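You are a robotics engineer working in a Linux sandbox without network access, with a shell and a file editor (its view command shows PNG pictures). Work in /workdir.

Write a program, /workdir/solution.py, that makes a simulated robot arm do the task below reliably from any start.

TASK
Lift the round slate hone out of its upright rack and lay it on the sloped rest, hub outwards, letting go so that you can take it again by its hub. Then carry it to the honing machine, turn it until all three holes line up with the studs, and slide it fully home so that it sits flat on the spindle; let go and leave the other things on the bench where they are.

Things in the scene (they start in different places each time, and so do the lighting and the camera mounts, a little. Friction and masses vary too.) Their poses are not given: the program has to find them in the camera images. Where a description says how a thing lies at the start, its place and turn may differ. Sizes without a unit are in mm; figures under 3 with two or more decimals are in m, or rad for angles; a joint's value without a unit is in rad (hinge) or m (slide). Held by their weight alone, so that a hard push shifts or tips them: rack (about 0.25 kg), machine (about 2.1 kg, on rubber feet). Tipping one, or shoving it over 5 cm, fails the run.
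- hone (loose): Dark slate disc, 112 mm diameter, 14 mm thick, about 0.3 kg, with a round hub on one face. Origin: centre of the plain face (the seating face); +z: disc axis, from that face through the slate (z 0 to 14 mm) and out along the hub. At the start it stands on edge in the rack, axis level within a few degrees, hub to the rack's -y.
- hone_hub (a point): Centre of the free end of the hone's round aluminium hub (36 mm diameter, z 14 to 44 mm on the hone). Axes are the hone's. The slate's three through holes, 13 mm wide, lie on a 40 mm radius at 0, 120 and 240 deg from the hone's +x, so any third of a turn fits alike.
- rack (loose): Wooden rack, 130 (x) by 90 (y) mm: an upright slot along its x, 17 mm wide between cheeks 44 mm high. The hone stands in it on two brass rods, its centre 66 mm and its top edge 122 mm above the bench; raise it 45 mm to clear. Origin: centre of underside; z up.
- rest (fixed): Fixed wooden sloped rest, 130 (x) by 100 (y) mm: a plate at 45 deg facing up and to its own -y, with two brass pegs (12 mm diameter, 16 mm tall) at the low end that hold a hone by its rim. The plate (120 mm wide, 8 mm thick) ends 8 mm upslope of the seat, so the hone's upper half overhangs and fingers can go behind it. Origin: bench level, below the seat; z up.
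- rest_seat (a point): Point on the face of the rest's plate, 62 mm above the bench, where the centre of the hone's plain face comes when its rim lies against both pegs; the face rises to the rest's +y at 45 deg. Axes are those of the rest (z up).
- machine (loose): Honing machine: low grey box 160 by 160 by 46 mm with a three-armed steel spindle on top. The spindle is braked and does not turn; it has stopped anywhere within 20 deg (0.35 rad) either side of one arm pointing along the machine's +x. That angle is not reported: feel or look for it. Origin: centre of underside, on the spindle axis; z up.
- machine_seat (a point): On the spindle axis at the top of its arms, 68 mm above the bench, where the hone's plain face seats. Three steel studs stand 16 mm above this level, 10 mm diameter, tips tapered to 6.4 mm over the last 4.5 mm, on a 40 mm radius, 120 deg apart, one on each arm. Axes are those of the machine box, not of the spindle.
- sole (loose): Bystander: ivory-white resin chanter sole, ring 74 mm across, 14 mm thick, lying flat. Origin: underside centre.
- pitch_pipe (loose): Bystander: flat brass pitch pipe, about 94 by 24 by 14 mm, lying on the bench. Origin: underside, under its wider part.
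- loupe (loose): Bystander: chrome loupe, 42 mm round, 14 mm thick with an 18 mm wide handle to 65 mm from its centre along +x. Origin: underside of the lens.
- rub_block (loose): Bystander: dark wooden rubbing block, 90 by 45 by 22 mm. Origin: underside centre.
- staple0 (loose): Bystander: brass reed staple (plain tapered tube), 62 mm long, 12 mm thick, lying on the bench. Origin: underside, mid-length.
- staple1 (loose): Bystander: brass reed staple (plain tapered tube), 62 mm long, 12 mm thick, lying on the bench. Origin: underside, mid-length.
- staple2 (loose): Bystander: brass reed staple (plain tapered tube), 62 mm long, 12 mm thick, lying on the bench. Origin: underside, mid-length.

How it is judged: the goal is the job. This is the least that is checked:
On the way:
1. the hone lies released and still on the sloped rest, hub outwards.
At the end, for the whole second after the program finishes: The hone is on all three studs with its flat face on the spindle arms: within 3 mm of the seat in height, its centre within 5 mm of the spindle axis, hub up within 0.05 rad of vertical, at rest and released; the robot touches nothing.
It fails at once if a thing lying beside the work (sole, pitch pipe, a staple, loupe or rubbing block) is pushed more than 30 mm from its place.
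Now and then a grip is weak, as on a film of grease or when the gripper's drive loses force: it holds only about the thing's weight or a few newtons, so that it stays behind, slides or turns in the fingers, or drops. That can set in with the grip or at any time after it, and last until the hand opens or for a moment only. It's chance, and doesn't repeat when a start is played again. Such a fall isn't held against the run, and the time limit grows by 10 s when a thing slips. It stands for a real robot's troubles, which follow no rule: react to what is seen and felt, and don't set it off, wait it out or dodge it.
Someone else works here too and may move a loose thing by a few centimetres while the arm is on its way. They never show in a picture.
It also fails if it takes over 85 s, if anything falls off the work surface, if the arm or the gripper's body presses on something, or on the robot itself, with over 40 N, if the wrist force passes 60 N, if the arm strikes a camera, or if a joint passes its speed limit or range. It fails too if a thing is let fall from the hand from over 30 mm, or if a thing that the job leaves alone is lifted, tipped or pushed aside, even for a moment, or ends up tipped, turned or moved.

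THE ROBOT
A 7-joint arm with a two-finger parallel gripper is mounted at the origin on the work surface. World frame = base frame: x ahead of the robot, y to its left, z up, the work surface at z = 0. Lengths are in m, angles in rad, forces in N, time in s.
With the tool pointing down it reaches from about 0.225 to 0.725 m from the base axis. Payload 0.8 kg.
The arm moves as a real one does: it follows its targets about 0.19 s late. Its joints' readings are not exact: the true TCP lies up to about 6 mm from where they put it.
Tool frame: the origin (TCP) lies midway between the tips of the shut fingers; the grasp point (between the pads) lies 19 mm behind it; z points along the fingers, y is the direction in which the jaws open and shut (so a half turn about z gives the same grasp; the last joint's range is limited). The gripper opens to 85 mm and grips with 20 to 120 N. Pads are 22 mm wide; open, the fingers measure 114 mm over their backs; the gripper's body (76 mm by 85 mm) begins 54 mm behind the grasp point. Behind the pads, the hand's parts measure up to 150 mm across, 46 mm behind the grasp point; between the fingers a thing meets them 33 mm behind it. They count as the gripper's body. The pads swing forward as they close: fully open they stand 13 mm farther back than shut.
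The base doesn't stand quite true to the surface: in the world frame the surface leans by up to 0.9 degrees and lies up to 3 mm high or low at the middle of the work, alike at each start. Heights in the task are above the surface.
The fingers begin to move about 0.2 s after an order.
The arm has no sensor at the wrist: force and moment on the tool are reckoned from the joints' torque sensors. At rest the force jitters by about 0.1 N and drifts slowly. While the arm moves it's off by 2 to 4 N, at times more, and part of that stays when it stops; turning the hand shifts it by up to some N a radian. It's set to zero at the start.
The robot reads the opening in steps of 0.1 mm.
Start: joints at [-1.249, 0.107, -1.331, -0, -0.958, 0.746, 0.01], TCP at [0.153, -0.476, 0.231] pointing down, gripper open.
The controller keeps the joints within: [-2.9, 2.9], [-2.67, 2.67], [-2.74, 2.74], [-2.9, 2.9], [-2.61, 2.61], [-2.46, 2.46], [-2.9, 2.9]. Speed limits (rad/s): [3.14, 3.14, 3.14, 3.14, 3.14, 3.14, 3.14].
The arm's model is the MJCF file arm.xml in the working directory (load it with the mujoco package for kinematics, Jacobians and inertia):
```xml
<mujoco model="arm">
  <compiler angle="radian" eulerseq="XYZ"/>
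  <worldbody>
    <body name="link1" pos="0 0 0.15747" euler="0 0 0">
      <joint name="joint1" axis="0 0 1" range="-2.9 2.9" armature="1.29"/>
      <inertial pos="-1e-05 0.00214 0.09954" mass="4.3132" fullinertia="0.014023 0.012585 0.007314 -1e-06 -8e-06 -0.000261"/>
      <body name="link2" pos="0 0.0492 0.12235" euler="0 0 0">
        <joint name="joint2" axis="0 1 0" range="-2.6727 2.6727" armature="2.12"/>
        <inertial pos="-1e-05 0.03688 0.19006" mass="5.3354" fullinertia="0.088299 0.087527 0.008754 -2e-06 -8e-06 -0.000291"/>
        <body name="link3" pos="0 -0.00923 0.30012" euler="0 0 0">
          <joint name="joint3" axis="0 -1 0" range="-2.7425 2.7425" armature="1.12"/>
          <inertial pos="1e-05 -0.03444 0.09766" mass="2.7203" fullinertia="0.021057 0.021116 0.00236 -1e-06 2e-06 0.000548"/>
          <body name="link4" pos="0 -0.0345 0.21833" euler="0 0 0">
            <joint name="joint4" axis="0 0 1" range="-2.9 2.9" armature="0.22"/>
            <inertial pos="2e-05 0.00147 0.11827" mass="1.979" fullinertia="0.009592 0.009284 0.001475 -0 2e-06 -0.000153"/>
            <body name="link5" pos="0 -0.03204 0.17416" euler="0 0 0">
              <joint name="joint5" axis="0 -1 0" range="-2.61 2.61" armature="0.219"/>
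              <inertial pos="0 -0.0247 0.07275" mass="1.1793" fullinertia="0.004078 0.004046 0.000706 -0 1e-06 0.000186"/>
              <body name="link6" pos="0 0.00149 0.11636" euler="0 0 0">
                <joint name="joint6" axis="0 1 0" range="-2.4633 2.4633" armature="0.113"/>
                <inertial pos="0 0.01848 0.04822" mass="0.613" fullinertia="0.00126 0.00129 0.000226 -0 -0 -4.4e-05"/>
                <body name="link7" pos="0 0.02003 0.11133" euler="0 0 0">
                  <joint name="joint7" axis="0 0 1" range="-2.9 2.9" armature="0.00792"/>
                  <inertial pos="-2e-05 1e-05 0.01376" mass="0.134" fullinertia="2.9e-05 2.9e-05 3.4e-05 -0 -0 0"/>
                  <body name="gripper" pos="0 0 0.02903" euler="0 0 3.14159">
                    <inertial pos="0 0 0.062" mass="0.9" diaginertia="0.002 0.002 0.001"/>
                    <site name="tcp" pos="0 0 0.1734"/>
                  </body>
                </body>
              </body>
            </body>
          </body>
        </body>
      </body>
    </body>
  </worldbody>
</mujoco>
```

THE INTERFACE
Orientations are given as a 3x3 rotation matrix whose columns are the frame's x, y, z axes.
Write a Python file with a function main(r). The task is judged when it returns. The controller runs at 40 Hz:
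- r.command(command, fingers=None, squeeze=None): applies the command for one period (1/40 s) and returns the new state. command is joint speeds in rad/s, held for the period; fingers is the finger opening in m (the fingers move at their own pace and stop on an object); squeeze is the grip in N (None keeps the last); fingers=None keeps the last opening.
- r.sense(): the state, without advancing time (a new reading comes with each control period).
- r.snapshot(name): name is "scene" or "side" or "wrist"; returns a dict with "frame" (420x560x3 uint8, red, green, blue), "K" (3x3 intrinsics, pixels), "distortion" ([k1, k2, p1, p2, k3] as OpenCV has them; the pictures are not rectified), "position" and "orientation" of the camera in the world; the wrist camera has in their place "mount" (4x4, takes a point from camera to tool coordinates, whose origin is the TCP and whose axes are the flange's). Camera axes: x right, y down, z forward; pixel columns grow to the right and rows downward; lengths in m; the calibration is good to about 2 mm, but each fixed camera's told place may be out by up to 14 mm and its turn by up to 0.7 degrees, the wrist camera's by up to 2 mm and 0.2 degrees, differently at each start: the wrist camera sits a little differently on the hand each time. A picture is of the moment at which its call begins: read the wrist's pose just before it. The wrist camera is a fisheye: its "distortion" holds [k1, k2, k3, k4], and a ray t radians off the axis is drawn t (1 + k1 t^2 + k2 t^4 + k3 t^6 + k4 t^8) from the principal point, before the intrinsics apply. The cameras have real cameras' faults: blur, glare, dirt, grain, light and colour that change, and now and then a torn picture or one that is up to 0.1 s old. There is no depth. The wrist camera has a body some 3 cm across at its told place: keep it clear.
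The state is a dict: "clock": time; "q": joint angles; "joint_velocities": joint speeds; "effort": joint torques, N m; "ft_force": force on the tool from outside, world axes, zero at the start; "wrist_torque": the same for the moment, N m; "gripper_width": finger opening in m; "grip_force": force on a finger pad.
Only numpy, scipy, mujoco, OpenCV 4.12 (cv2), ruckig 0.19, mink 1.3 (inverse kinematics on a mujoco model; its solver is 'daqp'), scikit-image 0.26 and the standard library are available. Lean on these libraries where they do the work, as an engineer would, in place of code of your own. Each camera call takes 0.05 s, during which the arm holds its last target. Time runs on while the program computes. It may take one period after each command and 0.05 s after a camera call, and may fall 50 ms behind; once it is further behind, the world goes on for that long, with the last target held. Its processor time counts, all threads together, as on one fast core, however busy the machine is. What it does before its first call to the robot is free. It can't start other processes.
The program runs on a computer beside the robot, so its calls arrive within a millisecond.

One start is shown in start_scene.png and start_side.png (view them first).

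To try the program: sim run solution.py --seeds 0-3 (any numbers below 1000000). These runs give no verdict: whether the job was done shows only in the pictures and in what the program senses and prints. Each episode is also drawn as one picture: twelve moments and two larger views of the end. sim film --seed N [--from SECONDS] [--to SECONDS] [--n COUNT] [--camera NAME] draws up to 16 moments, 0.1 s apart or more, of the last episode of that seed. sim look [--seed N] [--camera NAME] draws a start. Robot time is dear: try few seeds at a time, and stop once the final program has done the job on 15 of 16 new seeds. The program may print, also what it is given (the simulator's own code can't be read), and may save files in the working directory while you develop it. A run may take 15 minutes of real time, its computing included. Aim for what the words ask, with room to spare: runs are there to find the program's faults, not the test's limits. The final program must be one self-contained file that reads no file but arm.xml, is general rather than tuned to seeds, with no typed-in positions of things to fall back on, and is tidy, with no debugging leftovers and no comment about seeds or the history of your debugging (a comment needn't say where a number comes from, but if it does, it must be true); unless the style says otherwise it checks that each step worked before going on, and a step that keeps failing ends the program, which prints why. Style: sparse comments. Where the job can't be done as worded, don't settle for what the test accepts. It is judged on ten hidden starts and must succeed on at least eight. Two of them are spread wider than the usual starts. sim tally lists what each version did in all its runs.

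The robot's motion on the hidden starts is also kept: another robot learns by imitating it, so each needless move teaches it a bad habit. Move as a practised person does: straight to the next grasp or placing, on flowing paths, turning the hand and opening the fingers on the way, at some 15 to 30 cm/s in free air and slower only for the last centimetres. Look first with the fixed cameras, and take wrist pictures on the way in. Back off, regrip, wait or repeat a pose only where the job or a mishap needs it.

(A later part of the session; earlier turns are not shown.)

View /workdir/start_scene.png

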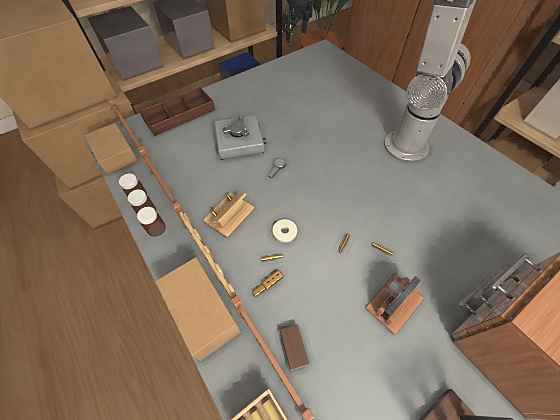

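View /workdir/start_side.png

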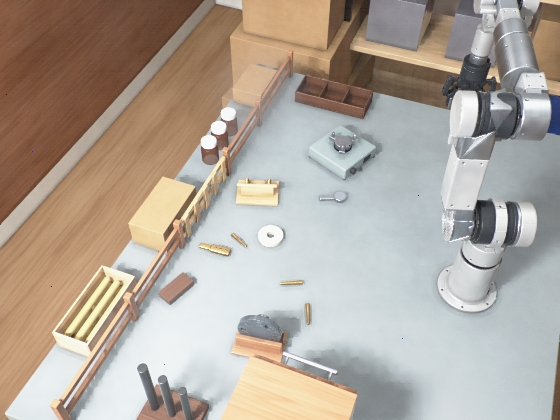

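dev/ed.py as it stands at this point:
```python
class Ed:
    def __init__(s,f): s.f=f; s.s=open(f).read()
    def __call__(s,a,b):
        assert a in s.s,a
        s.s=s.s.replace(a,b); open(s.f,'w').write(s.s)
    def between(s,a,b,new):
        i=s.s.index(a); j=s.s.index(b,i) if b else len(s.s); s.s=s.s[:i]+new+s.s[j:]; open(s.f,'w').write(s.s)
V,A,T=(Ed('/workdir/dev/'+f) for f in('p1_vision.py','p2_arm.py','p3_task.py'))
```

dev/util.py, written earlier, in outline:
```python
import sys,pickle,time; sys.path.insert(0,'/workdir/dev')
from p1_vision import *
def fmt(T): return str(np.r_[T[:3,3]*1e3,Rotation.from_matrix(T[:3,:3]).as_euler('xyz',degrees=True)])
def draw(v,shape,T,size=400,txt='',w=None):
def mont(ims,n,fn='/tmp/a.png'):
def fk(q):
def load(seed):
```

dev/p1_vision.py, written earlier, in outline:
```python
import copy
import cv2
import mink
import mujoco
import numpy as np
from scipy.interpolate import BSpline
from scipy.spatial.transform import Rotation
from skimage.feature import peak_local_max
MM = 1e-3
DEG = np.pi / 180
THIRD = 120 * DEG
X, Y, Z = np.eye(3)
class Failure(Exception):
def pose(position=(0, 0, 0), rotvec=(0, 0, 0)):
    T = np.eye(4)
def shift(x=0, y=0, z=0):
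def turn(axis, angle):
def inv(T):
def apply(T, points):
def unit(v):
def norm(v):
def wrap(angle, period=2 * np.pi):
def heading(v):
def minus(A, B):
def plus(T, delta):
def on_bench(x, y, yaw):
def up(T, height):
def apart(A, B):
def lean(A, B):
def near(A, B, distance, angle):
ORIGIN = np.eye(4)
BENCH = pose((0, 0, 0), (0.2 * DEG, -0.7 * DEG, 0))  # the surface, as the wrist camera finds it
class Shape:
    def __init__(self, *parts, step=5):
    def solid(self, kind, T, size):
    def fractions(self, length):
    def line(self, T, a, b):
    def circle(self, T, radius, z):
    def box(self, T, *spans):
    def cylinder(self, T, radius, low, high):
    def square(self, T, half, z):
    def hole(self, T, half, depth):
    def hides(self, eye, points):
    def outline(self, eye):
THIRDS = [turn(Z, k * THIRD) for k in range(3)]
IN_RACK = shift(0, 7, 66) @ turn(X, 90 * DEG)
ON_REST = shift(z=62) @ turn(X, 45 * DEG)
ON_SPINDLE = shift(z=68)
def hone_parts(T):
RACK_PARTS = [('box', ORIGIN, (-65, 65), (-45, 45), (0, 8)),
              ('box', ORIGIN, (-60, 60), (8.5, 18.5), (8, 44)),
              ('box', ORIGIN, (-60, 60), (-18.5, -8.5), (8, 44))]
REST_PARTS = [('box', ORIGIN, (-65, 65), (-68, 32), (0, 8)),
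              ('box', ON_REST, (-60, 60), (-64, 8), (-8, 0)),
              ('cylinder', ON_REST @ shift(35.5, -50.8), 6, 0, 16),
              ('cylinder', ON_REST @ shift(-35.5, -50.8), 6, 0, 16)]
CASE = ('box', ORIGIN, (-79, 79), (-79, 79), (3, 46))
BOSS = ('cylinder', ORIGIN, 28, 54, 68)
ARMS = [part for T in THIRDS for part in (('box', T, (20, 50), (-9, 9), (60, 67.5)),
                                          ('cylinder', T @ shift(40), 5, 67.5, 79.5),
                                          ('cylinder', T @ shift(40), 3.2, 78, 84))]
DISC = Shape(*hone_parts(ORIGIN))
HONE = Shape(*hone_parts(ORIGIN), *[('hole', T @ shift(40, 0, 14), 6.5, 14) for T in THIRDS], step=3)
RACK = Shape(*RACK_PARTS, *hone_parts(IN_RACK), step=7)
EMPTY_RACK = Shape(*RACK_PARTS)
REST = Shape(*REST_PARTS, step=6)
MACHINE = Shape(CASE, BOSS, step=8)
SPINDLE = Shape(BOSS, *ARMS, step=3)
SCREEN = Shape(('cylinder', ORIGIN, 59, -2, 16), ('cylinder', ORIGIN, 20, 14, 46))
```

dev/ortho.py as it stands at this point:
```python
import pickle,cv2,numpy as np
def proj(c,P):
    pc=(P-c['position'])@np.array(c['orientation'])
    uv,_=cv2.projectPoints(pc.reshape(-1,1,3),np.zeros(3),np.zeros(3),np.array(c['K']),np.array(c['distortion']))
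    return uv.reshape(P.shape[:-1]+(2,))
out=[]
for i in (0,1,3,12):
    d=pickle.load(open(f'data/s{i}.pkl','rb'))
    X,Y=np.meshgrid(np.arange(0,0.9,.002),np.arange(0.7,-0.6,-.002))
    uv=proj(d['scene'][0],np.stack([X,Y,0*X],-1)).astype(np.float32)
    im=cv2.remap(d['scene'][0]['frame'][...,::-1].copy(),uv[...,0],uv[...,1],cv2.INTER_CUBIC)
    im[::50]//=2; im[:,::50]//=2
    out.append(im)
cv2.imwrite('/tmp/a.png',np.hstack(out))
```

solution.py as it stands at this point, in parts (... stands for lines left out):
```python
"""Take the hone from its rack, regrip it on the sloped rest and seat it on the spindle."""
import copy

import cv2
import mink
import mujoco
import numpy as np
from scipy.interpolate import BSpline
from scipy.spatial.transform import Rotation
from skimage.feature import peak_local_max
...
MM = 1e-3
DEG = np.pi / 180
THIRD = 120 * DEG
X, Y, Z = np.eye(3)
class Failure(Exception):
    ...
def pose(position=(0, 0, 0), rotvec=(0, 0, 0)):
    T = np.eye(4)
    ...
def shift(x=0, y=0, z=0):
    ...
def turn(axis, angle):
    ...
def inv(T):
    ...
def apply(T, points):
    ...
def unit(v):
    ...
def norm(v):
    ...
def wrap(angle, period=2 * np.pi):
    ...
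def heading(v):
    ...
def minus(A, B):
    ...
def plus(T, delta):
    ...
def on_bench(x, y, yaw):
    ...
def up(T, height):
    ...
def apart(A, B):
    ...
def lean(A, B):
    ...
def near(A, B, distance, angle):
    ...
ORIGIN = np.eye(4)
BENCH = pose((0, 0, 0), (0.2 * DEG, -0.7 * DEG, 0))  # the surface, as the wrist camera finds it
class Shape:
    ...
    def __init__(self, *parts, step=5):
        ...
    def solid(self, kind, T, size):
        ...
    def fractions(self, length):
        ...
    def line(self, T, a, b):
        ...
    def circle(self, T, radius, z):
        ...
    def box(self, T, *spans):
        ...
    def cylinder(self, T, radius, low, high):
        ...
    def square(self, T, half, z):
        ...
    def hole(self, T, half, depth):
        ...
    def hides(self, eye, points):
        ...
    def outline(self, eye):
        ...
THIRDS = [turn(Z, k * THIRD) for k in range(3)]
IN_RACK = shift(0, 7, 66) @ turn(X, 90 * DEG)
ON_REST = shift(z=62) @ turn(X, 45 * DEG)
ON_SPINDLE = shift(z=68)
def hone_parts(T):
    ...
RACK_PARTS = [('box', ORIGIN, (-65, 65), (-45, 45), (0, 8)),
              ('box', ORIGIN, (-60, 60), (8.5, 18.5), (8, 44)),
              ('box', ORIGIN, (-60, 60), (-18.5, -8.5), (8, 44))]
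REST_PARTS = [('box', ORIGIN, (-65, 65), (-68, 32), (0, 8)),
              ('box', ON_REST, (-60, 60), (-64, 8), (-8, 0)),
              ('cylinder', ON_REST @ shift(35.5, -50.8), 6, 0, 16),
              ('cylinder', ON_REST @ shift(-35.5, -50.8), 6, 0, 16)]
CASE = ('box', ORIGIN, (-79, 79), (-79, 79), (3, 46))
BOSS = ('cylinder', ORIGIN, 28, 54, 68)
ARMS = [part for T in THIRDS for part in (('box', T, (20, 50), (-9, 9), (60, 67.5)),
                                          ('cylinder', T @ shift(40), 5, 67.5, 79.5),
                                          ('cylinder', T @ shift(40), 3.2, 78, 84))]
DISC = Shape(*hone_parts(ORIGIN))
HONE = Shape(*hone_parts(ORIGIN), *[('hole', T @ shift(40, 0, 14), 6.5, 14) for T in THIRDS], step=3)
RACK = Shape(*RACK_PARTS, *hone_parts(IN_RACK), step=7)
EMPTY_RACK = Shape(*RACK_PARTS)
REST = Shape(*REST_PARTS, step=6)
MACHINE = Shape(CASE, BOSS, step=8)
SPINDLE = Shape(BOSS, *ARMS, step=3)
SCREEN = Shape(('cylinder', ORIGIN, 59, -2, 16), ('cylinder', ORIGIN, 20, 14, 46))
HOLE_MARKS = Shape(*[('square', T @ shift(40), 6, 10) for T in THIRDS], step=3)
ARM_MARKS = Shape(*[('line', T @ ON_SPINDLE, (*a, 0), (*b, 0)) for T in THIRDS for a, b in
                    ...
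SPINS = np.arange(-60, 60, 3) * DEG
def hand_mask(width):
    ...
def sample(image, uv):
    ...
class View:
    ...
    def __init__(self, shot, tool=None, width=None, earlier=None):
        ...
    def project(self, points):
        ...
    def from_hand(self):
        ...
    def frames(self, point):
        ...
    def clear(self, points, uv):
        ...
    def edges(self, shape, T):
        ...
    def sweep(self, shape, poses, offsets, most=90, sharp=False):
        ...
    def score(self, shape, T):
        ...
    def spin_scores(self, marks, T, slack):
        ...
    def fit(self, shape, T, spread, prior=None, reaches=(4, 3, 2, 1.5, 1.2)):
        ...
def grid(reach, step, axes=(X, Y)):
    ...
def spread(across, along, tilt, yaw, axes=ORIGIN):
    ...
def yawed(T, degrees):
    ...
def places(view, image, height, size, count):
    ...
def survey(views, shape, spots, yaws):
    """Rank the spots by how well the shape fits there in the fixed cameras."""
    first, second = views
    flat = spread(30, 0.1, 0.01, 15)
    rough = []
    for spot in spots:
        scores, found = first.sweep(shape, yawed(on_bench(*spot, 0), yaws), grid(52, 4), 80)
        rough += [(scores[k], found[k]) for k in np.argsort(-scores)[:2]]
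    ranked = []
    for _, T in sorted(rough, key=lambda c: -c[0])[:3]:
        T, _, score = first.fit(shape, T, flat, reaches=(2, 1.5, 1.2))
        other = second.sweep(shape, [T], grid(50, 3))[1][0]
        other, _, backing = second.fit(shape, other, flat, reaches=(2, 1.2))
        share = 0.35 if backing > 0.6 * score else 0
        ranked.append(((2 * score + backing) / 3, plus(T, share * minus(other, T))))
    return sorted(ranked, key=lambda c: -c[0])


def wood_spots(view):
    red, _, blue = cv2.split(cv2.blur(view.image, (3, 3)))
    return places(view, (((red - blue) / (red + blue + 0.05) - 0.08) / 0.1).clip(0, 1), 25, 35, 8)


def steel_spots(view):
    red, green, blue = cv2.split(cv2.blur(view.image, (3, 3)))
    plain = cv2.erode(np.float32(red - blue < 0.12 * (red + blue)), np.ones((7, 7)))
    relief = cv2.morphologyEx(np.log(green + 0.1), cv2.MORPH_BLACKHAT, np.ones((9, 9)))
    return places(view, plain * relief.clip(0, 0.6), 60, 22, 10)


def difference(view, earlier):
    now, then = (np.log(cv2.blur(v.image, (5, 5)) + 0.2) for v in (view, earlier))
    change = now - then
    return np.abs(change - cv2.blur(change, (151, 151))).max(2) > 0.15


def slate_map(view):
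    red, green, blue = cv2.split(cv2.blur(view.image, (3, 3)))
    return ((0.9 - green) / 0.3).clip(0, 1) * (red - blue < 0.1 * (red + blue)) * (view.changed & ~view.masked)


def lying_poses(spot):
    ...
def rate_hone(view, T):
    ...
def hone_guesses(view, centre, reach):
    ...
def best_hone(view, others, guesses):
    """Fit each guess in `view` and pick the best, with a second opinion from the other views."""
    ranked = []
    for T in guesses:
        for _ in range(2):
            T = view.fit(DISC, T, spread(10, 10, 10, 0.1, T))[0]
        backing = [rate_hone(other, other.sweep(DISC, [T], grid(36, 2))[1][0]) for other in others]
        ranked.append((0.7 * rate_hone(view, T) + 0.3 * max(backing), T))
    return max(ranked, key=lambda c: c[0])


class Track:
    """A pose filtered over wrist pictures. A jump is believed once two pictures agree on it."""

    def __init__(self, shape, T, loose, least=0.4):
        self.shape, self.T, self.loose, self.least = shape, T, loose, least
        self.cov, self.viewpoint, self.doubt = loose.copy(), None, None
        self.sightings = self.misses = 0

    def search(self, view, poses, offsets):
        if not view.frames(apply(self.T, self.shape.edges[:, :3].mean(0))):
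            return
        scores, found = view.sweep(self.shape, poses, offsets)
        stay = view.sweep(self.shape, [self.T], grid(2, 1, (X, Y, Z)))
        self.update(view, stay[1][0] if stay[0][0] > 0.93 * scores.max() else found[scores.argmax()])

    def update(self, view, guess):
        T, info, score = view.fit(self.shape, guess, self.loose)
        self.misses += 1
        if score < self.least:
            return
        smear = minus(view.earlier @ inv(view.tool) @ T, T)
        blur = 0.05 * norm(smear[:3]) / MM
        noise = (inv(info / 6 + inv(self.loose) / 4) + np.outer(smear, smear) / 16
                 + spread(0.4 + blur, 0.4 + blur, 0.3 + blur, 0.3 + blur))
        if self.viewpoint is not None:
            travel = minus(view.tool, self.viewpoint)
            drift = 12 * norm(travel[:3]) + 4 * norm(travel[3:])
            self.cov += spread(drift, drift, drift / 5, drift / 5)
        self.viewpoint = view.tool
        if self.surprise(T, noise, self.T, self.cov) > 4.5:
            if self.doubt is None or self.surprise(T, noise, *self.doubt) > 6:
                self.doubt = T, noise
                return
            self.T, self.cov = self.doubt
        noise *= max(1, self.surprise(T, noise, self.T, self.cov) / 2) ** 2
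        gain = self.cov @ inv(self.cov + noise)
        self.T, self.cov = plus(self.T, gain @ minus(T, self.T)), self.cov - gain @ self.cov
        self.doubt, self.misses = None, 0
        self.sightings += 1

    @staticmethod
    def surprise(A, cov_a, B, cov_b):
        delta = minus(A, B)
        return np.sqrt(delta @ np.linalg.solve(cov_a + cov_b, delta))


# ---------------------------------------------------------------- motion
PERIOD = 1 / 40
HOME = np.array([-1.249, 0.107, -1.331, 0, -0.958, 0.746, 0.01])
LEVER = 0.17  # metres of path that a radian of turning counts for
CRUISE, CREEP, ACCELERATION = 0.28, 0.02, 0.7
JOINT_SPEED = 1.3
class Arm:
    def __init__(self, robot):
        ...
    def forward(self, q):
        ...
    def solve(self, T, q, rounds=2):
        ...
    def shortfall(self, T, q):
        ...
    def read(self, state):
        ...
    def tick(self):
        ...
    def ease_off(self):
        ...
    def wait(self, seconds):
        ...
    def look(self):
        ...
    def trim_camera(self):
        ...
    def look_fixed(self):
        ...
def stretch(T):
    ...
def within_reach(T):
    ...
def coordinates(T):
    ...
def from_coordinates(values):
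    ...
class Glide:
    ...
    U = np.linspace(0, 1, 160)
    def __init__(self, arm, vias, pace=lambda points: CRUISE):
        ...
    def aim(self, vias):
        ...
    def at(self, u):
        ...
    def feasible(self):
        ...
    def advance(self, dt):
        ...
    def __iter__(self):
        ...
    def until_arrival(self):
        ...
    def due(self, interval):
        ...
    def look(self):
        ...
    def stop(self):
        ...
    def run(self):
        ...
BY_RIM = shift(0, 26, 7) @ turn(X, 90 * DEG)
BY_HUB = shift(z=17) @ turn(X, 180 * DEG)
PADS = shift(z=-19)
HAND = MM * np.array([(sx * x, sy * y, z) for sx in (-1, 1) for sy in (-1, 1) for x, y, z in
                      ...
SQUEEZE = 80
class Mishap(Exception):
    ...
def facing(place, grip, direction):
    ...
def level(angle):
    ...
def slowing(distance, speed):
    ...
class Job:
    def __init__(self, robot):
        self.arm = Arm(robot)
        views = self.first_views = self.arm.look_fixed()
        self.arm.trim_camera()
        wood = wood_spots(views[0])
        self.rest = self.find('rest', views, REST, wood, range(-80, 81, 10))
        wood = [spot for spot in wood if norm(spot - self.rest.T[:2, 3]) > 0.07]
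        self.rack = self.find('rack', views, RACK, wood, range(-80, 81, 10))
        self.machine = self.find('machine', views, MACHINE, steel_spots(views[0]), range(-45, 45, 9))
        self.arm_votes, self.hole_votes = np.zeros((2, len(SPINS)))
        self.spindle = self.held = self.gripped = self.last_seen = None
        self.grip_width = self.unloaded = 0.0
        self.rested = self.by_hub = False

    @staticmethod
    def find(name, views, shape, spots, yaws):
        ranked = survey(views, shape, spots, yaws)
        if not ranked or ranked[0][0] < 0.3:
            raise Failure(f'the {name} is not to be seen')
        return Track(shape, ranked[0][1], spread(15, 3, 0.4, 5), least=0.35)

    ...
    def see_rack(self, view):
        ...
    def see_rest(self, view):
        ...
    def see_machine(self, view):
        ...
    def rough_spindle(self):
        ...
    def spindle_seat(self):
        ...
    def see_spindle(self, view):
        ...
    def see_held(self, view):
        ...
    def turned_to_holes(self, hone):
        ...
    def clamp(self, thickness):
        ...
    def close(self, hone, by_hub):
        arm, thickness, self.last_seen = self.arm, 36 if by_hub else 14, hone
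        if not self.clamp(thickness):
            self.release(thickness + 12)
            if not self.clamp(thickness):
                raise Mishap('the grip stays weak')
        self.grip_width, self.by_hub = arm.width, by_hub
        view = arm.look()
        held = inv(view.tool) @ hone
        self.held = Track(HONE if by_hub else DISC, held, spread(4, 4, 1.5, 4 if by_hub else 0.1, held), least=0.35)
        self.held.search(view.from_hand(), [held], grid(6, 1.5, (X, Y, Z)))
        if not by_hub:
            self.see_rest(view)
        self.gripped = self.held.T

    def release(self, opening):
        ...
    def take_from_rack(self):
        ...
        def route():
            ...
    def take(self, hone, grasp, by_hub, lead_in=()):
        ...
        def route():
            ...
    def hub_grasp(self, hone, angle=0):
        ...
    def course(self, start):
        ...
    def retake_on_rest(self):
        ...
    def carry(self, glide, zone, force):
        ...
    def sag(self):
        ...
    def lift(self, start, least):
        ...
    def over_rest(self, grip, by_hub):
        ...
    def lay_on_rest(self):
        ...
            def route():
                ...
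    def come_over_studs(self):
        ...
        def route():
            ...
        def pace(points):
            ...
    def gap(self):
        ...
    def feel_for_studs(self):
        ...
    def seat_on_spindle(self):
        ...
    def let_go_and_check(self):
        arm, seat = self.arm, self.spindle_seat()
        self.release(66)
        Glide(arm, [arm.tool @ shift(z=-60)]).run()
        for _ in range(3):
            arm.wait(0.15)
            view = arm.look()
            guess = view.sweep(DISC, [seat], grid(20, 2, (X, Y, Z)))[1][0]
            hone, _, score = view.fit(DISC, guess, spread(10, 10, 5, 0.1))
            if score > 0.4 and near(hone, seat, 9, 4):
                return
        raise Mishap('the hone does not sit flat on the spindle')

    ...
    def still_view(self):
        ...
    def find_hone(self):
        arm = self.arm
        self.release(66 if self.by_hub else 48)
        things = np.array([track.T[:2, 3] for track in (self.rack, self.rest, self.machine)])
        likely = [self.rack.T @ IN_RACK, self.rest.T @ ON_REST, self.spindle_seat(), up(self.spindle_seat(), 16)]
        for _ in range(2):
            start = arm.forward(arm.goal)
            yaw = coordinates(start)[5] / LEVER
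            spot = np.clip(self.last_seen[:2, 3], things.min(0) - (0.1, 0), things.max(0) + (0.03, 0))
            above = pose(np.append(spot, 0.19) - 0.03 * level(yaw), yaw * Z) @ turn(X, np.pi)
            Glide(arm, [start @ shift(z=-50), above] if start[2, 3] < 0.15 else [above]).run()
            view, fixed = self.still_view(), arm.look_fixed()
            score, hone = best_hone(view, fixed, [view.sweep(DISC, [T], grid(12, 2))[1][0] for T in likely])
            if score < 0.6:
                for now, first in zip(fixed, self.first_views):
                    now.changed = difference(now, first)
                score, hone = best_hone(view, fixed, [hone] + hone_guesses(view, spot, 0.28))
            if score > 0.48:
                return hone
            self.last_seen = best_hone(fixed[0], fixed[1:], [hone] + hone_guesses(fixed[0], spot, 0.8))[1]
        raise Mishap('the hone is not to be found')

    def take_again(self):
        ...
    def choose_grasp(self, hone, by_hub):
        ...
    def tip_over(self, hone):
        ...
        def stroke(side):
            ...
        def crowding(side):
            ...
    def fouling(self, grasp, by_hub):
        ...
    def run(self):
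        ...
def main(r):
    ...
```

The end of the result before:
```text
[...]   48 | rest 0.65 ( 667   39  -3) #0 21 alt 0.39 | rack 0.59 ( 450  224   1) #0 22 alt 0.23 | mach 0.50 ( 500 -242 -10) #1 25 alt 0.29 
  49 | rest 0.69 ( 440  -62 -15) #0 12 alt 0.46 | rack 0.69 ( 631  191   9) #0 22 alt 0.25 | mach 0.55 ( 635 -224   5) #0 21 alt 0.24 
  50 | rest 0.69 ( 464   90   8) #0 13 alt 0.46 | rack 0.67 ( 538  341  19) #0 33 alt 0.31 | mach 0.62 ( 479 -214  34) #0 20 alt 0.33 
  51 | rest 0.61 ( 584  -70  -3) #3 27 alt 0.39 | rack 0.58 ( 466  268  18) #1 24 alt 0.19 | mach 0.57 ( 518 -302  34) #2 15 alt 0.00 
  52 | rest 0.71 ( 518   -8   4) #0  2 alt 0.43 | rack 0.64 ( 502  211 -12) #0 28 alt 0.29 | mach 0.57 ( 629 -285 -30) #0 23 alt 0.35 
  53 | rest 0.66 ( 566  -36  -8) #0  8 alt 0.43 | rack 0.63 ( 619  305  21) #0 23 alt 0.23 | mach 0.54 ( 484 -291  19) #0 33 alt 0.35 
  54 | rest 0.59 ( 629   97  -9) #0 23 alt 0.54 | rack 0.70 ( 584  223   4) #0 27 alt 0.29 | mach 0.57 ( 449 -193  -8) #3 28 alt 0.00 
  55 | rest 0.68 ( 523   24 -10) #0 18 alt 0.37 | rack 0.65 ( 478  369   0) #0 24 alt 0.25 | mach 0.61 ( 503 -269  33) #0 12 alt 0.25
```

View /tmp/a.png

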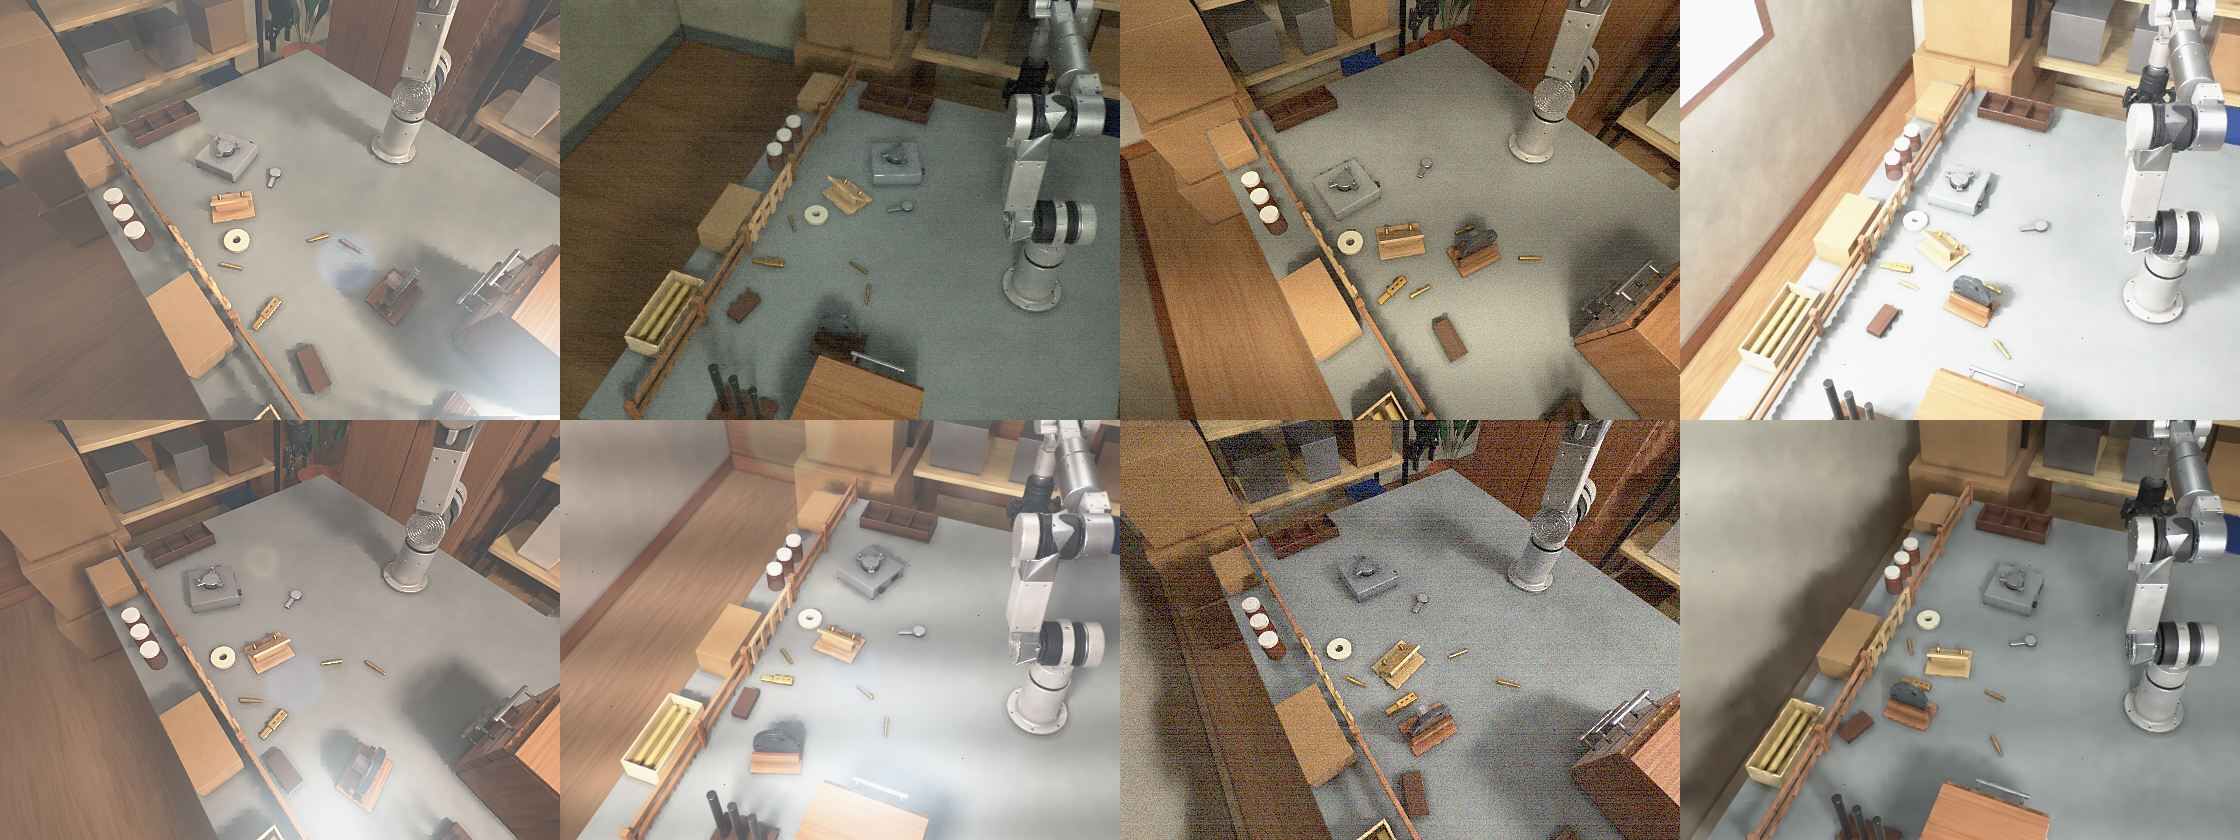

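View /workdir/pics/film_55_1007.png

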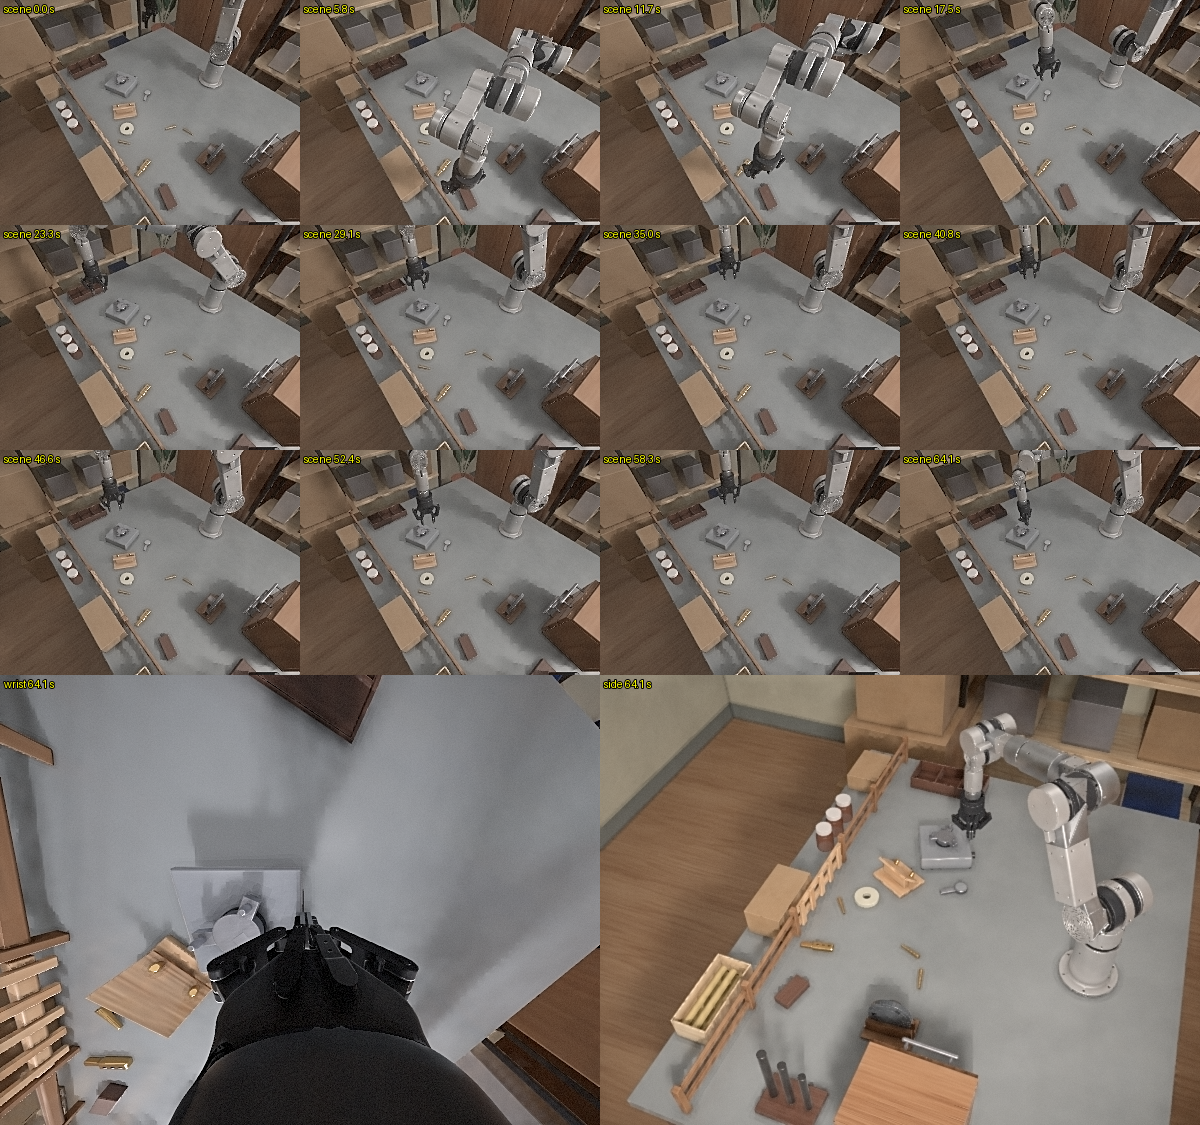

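```bash
cd /workdir; export OMP_NUM_THREADS=1 OPENBLAS_NUM_THREADS=1
PYTHONPATH=dev python3 - <<'E'
from ed import *
V("key=lambda c: -c[0])[:3]:\n        T, _, score = first","key=lambda c: -c[0])[:4 + len(spots) // 6]:\n        T, _, score = first")
V.between("def wood_spots","def steel_spots",'''def warmth(view):
    """Redness against the surroundings, so that glare and tinted light count for little."""
    red, _, blue = cv2.split(cv2.blur(view.image, (3, 3)))
    hue = (red - blue) / (red + blue + 0.05)
    return hue - cv2.blur(hue.clip(-0.05, 0.05), (61, 61))


def wood_spots(view):
    return places(view, ((warmth(view) - 0.02) / 0.06).clip(0, 1), 25, 35, 8)


def busy_spots(view):
    return places(view, np.linalg.norm(view.soft_grain, axis=2), 40, 40, 16)


def all_spots(view):
    spots = grid(780, 70)[:, :2]
    return spots[(spots[:, 0] > 0.25) & (np.abs(spots[:, 1]) < 0.55)]


''')
V("""    red, green, blue = cv2.split(cv2.blur(view.image, (3, 3)))
    plain = cv2.erode(np.float32(red - blue < 0.12 * (red + blue)), np.ones((7, 7)))
""","""    green = cv2.blur(view.image[..., 1], (3, 3))
    plain = cv2.erode(np.float32(warmth(view) < 0.12), np.ones((7, 7)))
""")
V("def difference(view",'''def find_things(views):
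    """Poses of rest, rack and machine; the search widens for whichever is not found for sure."""
    wanted = ((REST, wood_spots, range(-80, 81, 10), 0.52), (RACK, wood_spots, range(-80, 81, 10), 0.5),
              (MACHINE, steel_spots, range(-45, 45, 9), 0.42))
    rests, racks, machines = ranked = [[(0, ORIGIN)] for _ in wanted]
    best = [options[0] for options in ranked]
    for cameras, wider in ((views, None), (views, busy_spots), (views[::-1], None), (views, all_spots)):
        for (shape, likely, yaws, sure), options, (score, _) in zip(wanted, ranked, best):
            if score < sure - 0.07 * (wider is all_spots):
                options += survey(cameras, shape, (wider or likely)(cameras[0]), yaws)
        pair = max(itertools.product(rests, racks), key=lambda p: p[0][0] + p[1][0] * (apart(p[0][1], p[1][1]) > 80))
        best = [*pair, max(machines, key=lambda c: c[0])]
    for name, (score, _) in zip(('rest', 'rack', 'machine'), best):
        if score < 0.32:
            raise Failure(f'the {name} is not to be seen')
    return [T for _, T in best]


def difference(view''')
V("import copy\n","import copy\nimport itertools\n")
T.between("        views = self.first_views","        self.arm_votes,","""        self.first_views = self.arm.look_fixed()
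        self.arm.trim_camera()
        self.rest, self.rack, self.machine = (
            Track(shape, T, spread(15, 3, 0.4, 5), least=0.33)
            for shape, T in zip((REST, RACK, MACHINE), find_things(self.first_views)))
""")
T.between("    @staticmethod\n    def find","    # Looking","")
T("least=0.35","least=0.3"); T("score > 0.4 and near","score > 0.33 and near"); T("score > 0.48","score > 0.53")
V("loose, least=0.4)","loose, least)")
E
cat > dev/t9.py <<'E'
from util import *
rng=np.random.default_rng(int(sys.argv[1])); ts=[]; bad=0; ts2=[]
import p1_vision as P
for i in [1007]+list(range(56)):
    d=pickle.load(open(f'data/s{i}.pkl','rb')); fr=[np.median([c['frame'] for c in d[n]],0) for n in('scene','side')]
    mk=lambda fr:[View(dict(d[n][0],frame=f)) for n,f in zip(('scene','side'),fr)]
    vs=mk(fr); t=time.process_time(); R=find_things(vs); ts.append(time.process_time()-t)
    if sys.argv[1]=='0': print(i,*['(%.0f %.0f %.0f)'%(*T[:2,3]*1e3,heading(T[:,0])/DEG) for T in R],end='; '); continue
    out=[]
    for v,f in zip(vs,fr):
        c=v.project(R[rng.integers(3)][:3,3])+rng.normal(0,40,2); y,x=np.mgrid[:420,:560]; g=(.1+.45*np.exp(-((x-c[0])**2+(y-c[1])**2)/2/90**2))[...,None]
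        out.append((f*(1-g)+g*np.array([235,245,255])+rng.normal(0,4,f.shape)).clip(0,255))
    t=time.process_time()
    try: e=[apart(a,b) for a,b in zip(R,find_things(mk(out)))]
    except Failure as x: e=[999]
    ts2.append(time.process_time()-t)
    if max(e)>35: print('stress miss',i,np.array(e))
print('\ntime',np.percentile(ts2 or ts,[50,90,100])*1e3)
E
for k in 0 1 2; do python3 dev/t9.py $k > /tmp/k$k & done; wait; cat /tmp/k0 /tmp/k1 /tmp/k2
```

```text
1007 (623 -134 -27) (449 355 3) (514 -329 22); 0 (549 4 -11) (499 175 -24) (561 -373 -22); 1 (440 65 27) (470 384 11) (646 -264 -2); 2 (525 72 -7) (605 244 2) (585 -182 9); 3 (620 48 10) (539 178 -19) (485 -161 31); 4 (536 19 20) (574 355 -19) (519 -297 -9); 5 (500 -25 -8) (534 410 -2) (622 -204 24); 6 (541 36 -8) (592 256 -8) (436 -340 19); 7 (628 -5 13) (518 278 -28) (558 -244 4); 8 (510 -84 -28) (548 358 1) (570 -407 -6); 9 (420 98 -2) (605 343 0) (573 -329 23); 10 (422 141 23) (566 324 -3) (559 -291 30); 11 (501 -93 3) (401 352 1) (543 -342 20); 12 (575 33 8) (460 423 21) (533 -218 -3); 13 (541 26 28) (570 345 -22) (536 -293 -6); 14 (618 69 -24) (463 205 -8) (651 -181 0); 15 (492 108 30) (566 270 -3) (508 -265 27); 16 (442 -26 -17) (619 345 5) (515 -295 34); 17 (574 -133 -21) (655 209 -7) (437 -303 -32); 18 (637 106 35) (500 271 -28) (653 -193 -30); 19 (425 84 -15) (533 322 -30) (458 -372 9); 20 (573 -29 -17) (468 225 3) (451 -214 21); 21 (657 44 14) (604 184 -20) (558 -196 14); 22 (492 22 -26) (519 339 33) (530 -251 20); 23 (477 41 -9) (667 247 -8) (461 -298 -8); 24 (509 79 -9) (583 346 13) (552 -225 7); 25 (478 -41 25) (557 324 -19) (469 -304 3); 26 (429 -57 7) (558 363 19) (560 -255 -16); 27 (422 69 15) (544 363 14) (569 -190 -10); 28 (610 97 31) (546 276 -33) (515 -369 -11); 29 (596 -8 -7) (605 386 18) (606 -336 -22); 30 (525 -63 0) (507 261 -12) (546 -291 19); 31 (608 -21 19) (549 291 3) (635 -262 -26); 32 (508 -14 9) (612 285 -16) (644 -296 4); 33 (435 79 -10) (522 207 -19) (602 -235 18); 34 (426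 86 3) (533 229 -1) (515 -346 34); 35 (633 37 6) (440 340 20) (525 -184 -31); 36 (478 -67 -33) (597 360 -9) (486 -328 -16); 37 (487 -79 15) (476 343 -2) (619 -278 -22); 38 (406 87 19) (466 319 19) (527 -377 2); 39 (583 -16 -14) (607 283 7) (430 -344 -2); 40 (575 -14 -14) (535 214 -39) (559 -198 -13); 41 (494 90 33) (469 232 30) (455 -245 33); 42 (530 75 25) (610 320 22) (577 -242 -18); 43 (624 -29 -6) (431 319 22) (561 -220 -34); 44 (617 2 5) (477 293 18) (546 -297 -33); 45 (591 63 14) (633 244 -3) (500 -296 -2); 46 (543 -30 -11) (491 284 17) (568 -330 19); 47 (563 -63 -4) (612 312 -12) (568 -287 -5); 48 (667 39 -3) (450 224 1) (500 -242 -10); 49 (440 -62 -15) (631 191 9) (635 -224 5); 50 (464 90 8) (538 341 19) (479 -214 34); 51 (586 -70 -2) (466 268 18) (518 -302 34); 52 (518 -8 4) (502 211 -12) (629 -285 -30); 53 (566 -36 -8) (619 305 21) (484 -291 19); 54 (629 97 -9) (584 223 4) (449 -193 -8); 55 (523 24 -10) (478 369 0) (503 -269 33); 
time [445.3 469.9 895.1]
stress miss 1007 [999]

time [ 910.8 2352.  3257.1]
stress miss 1007 [999]
stress miss 39 [999]

time [ 905.2 1689.9 3257.4]
```

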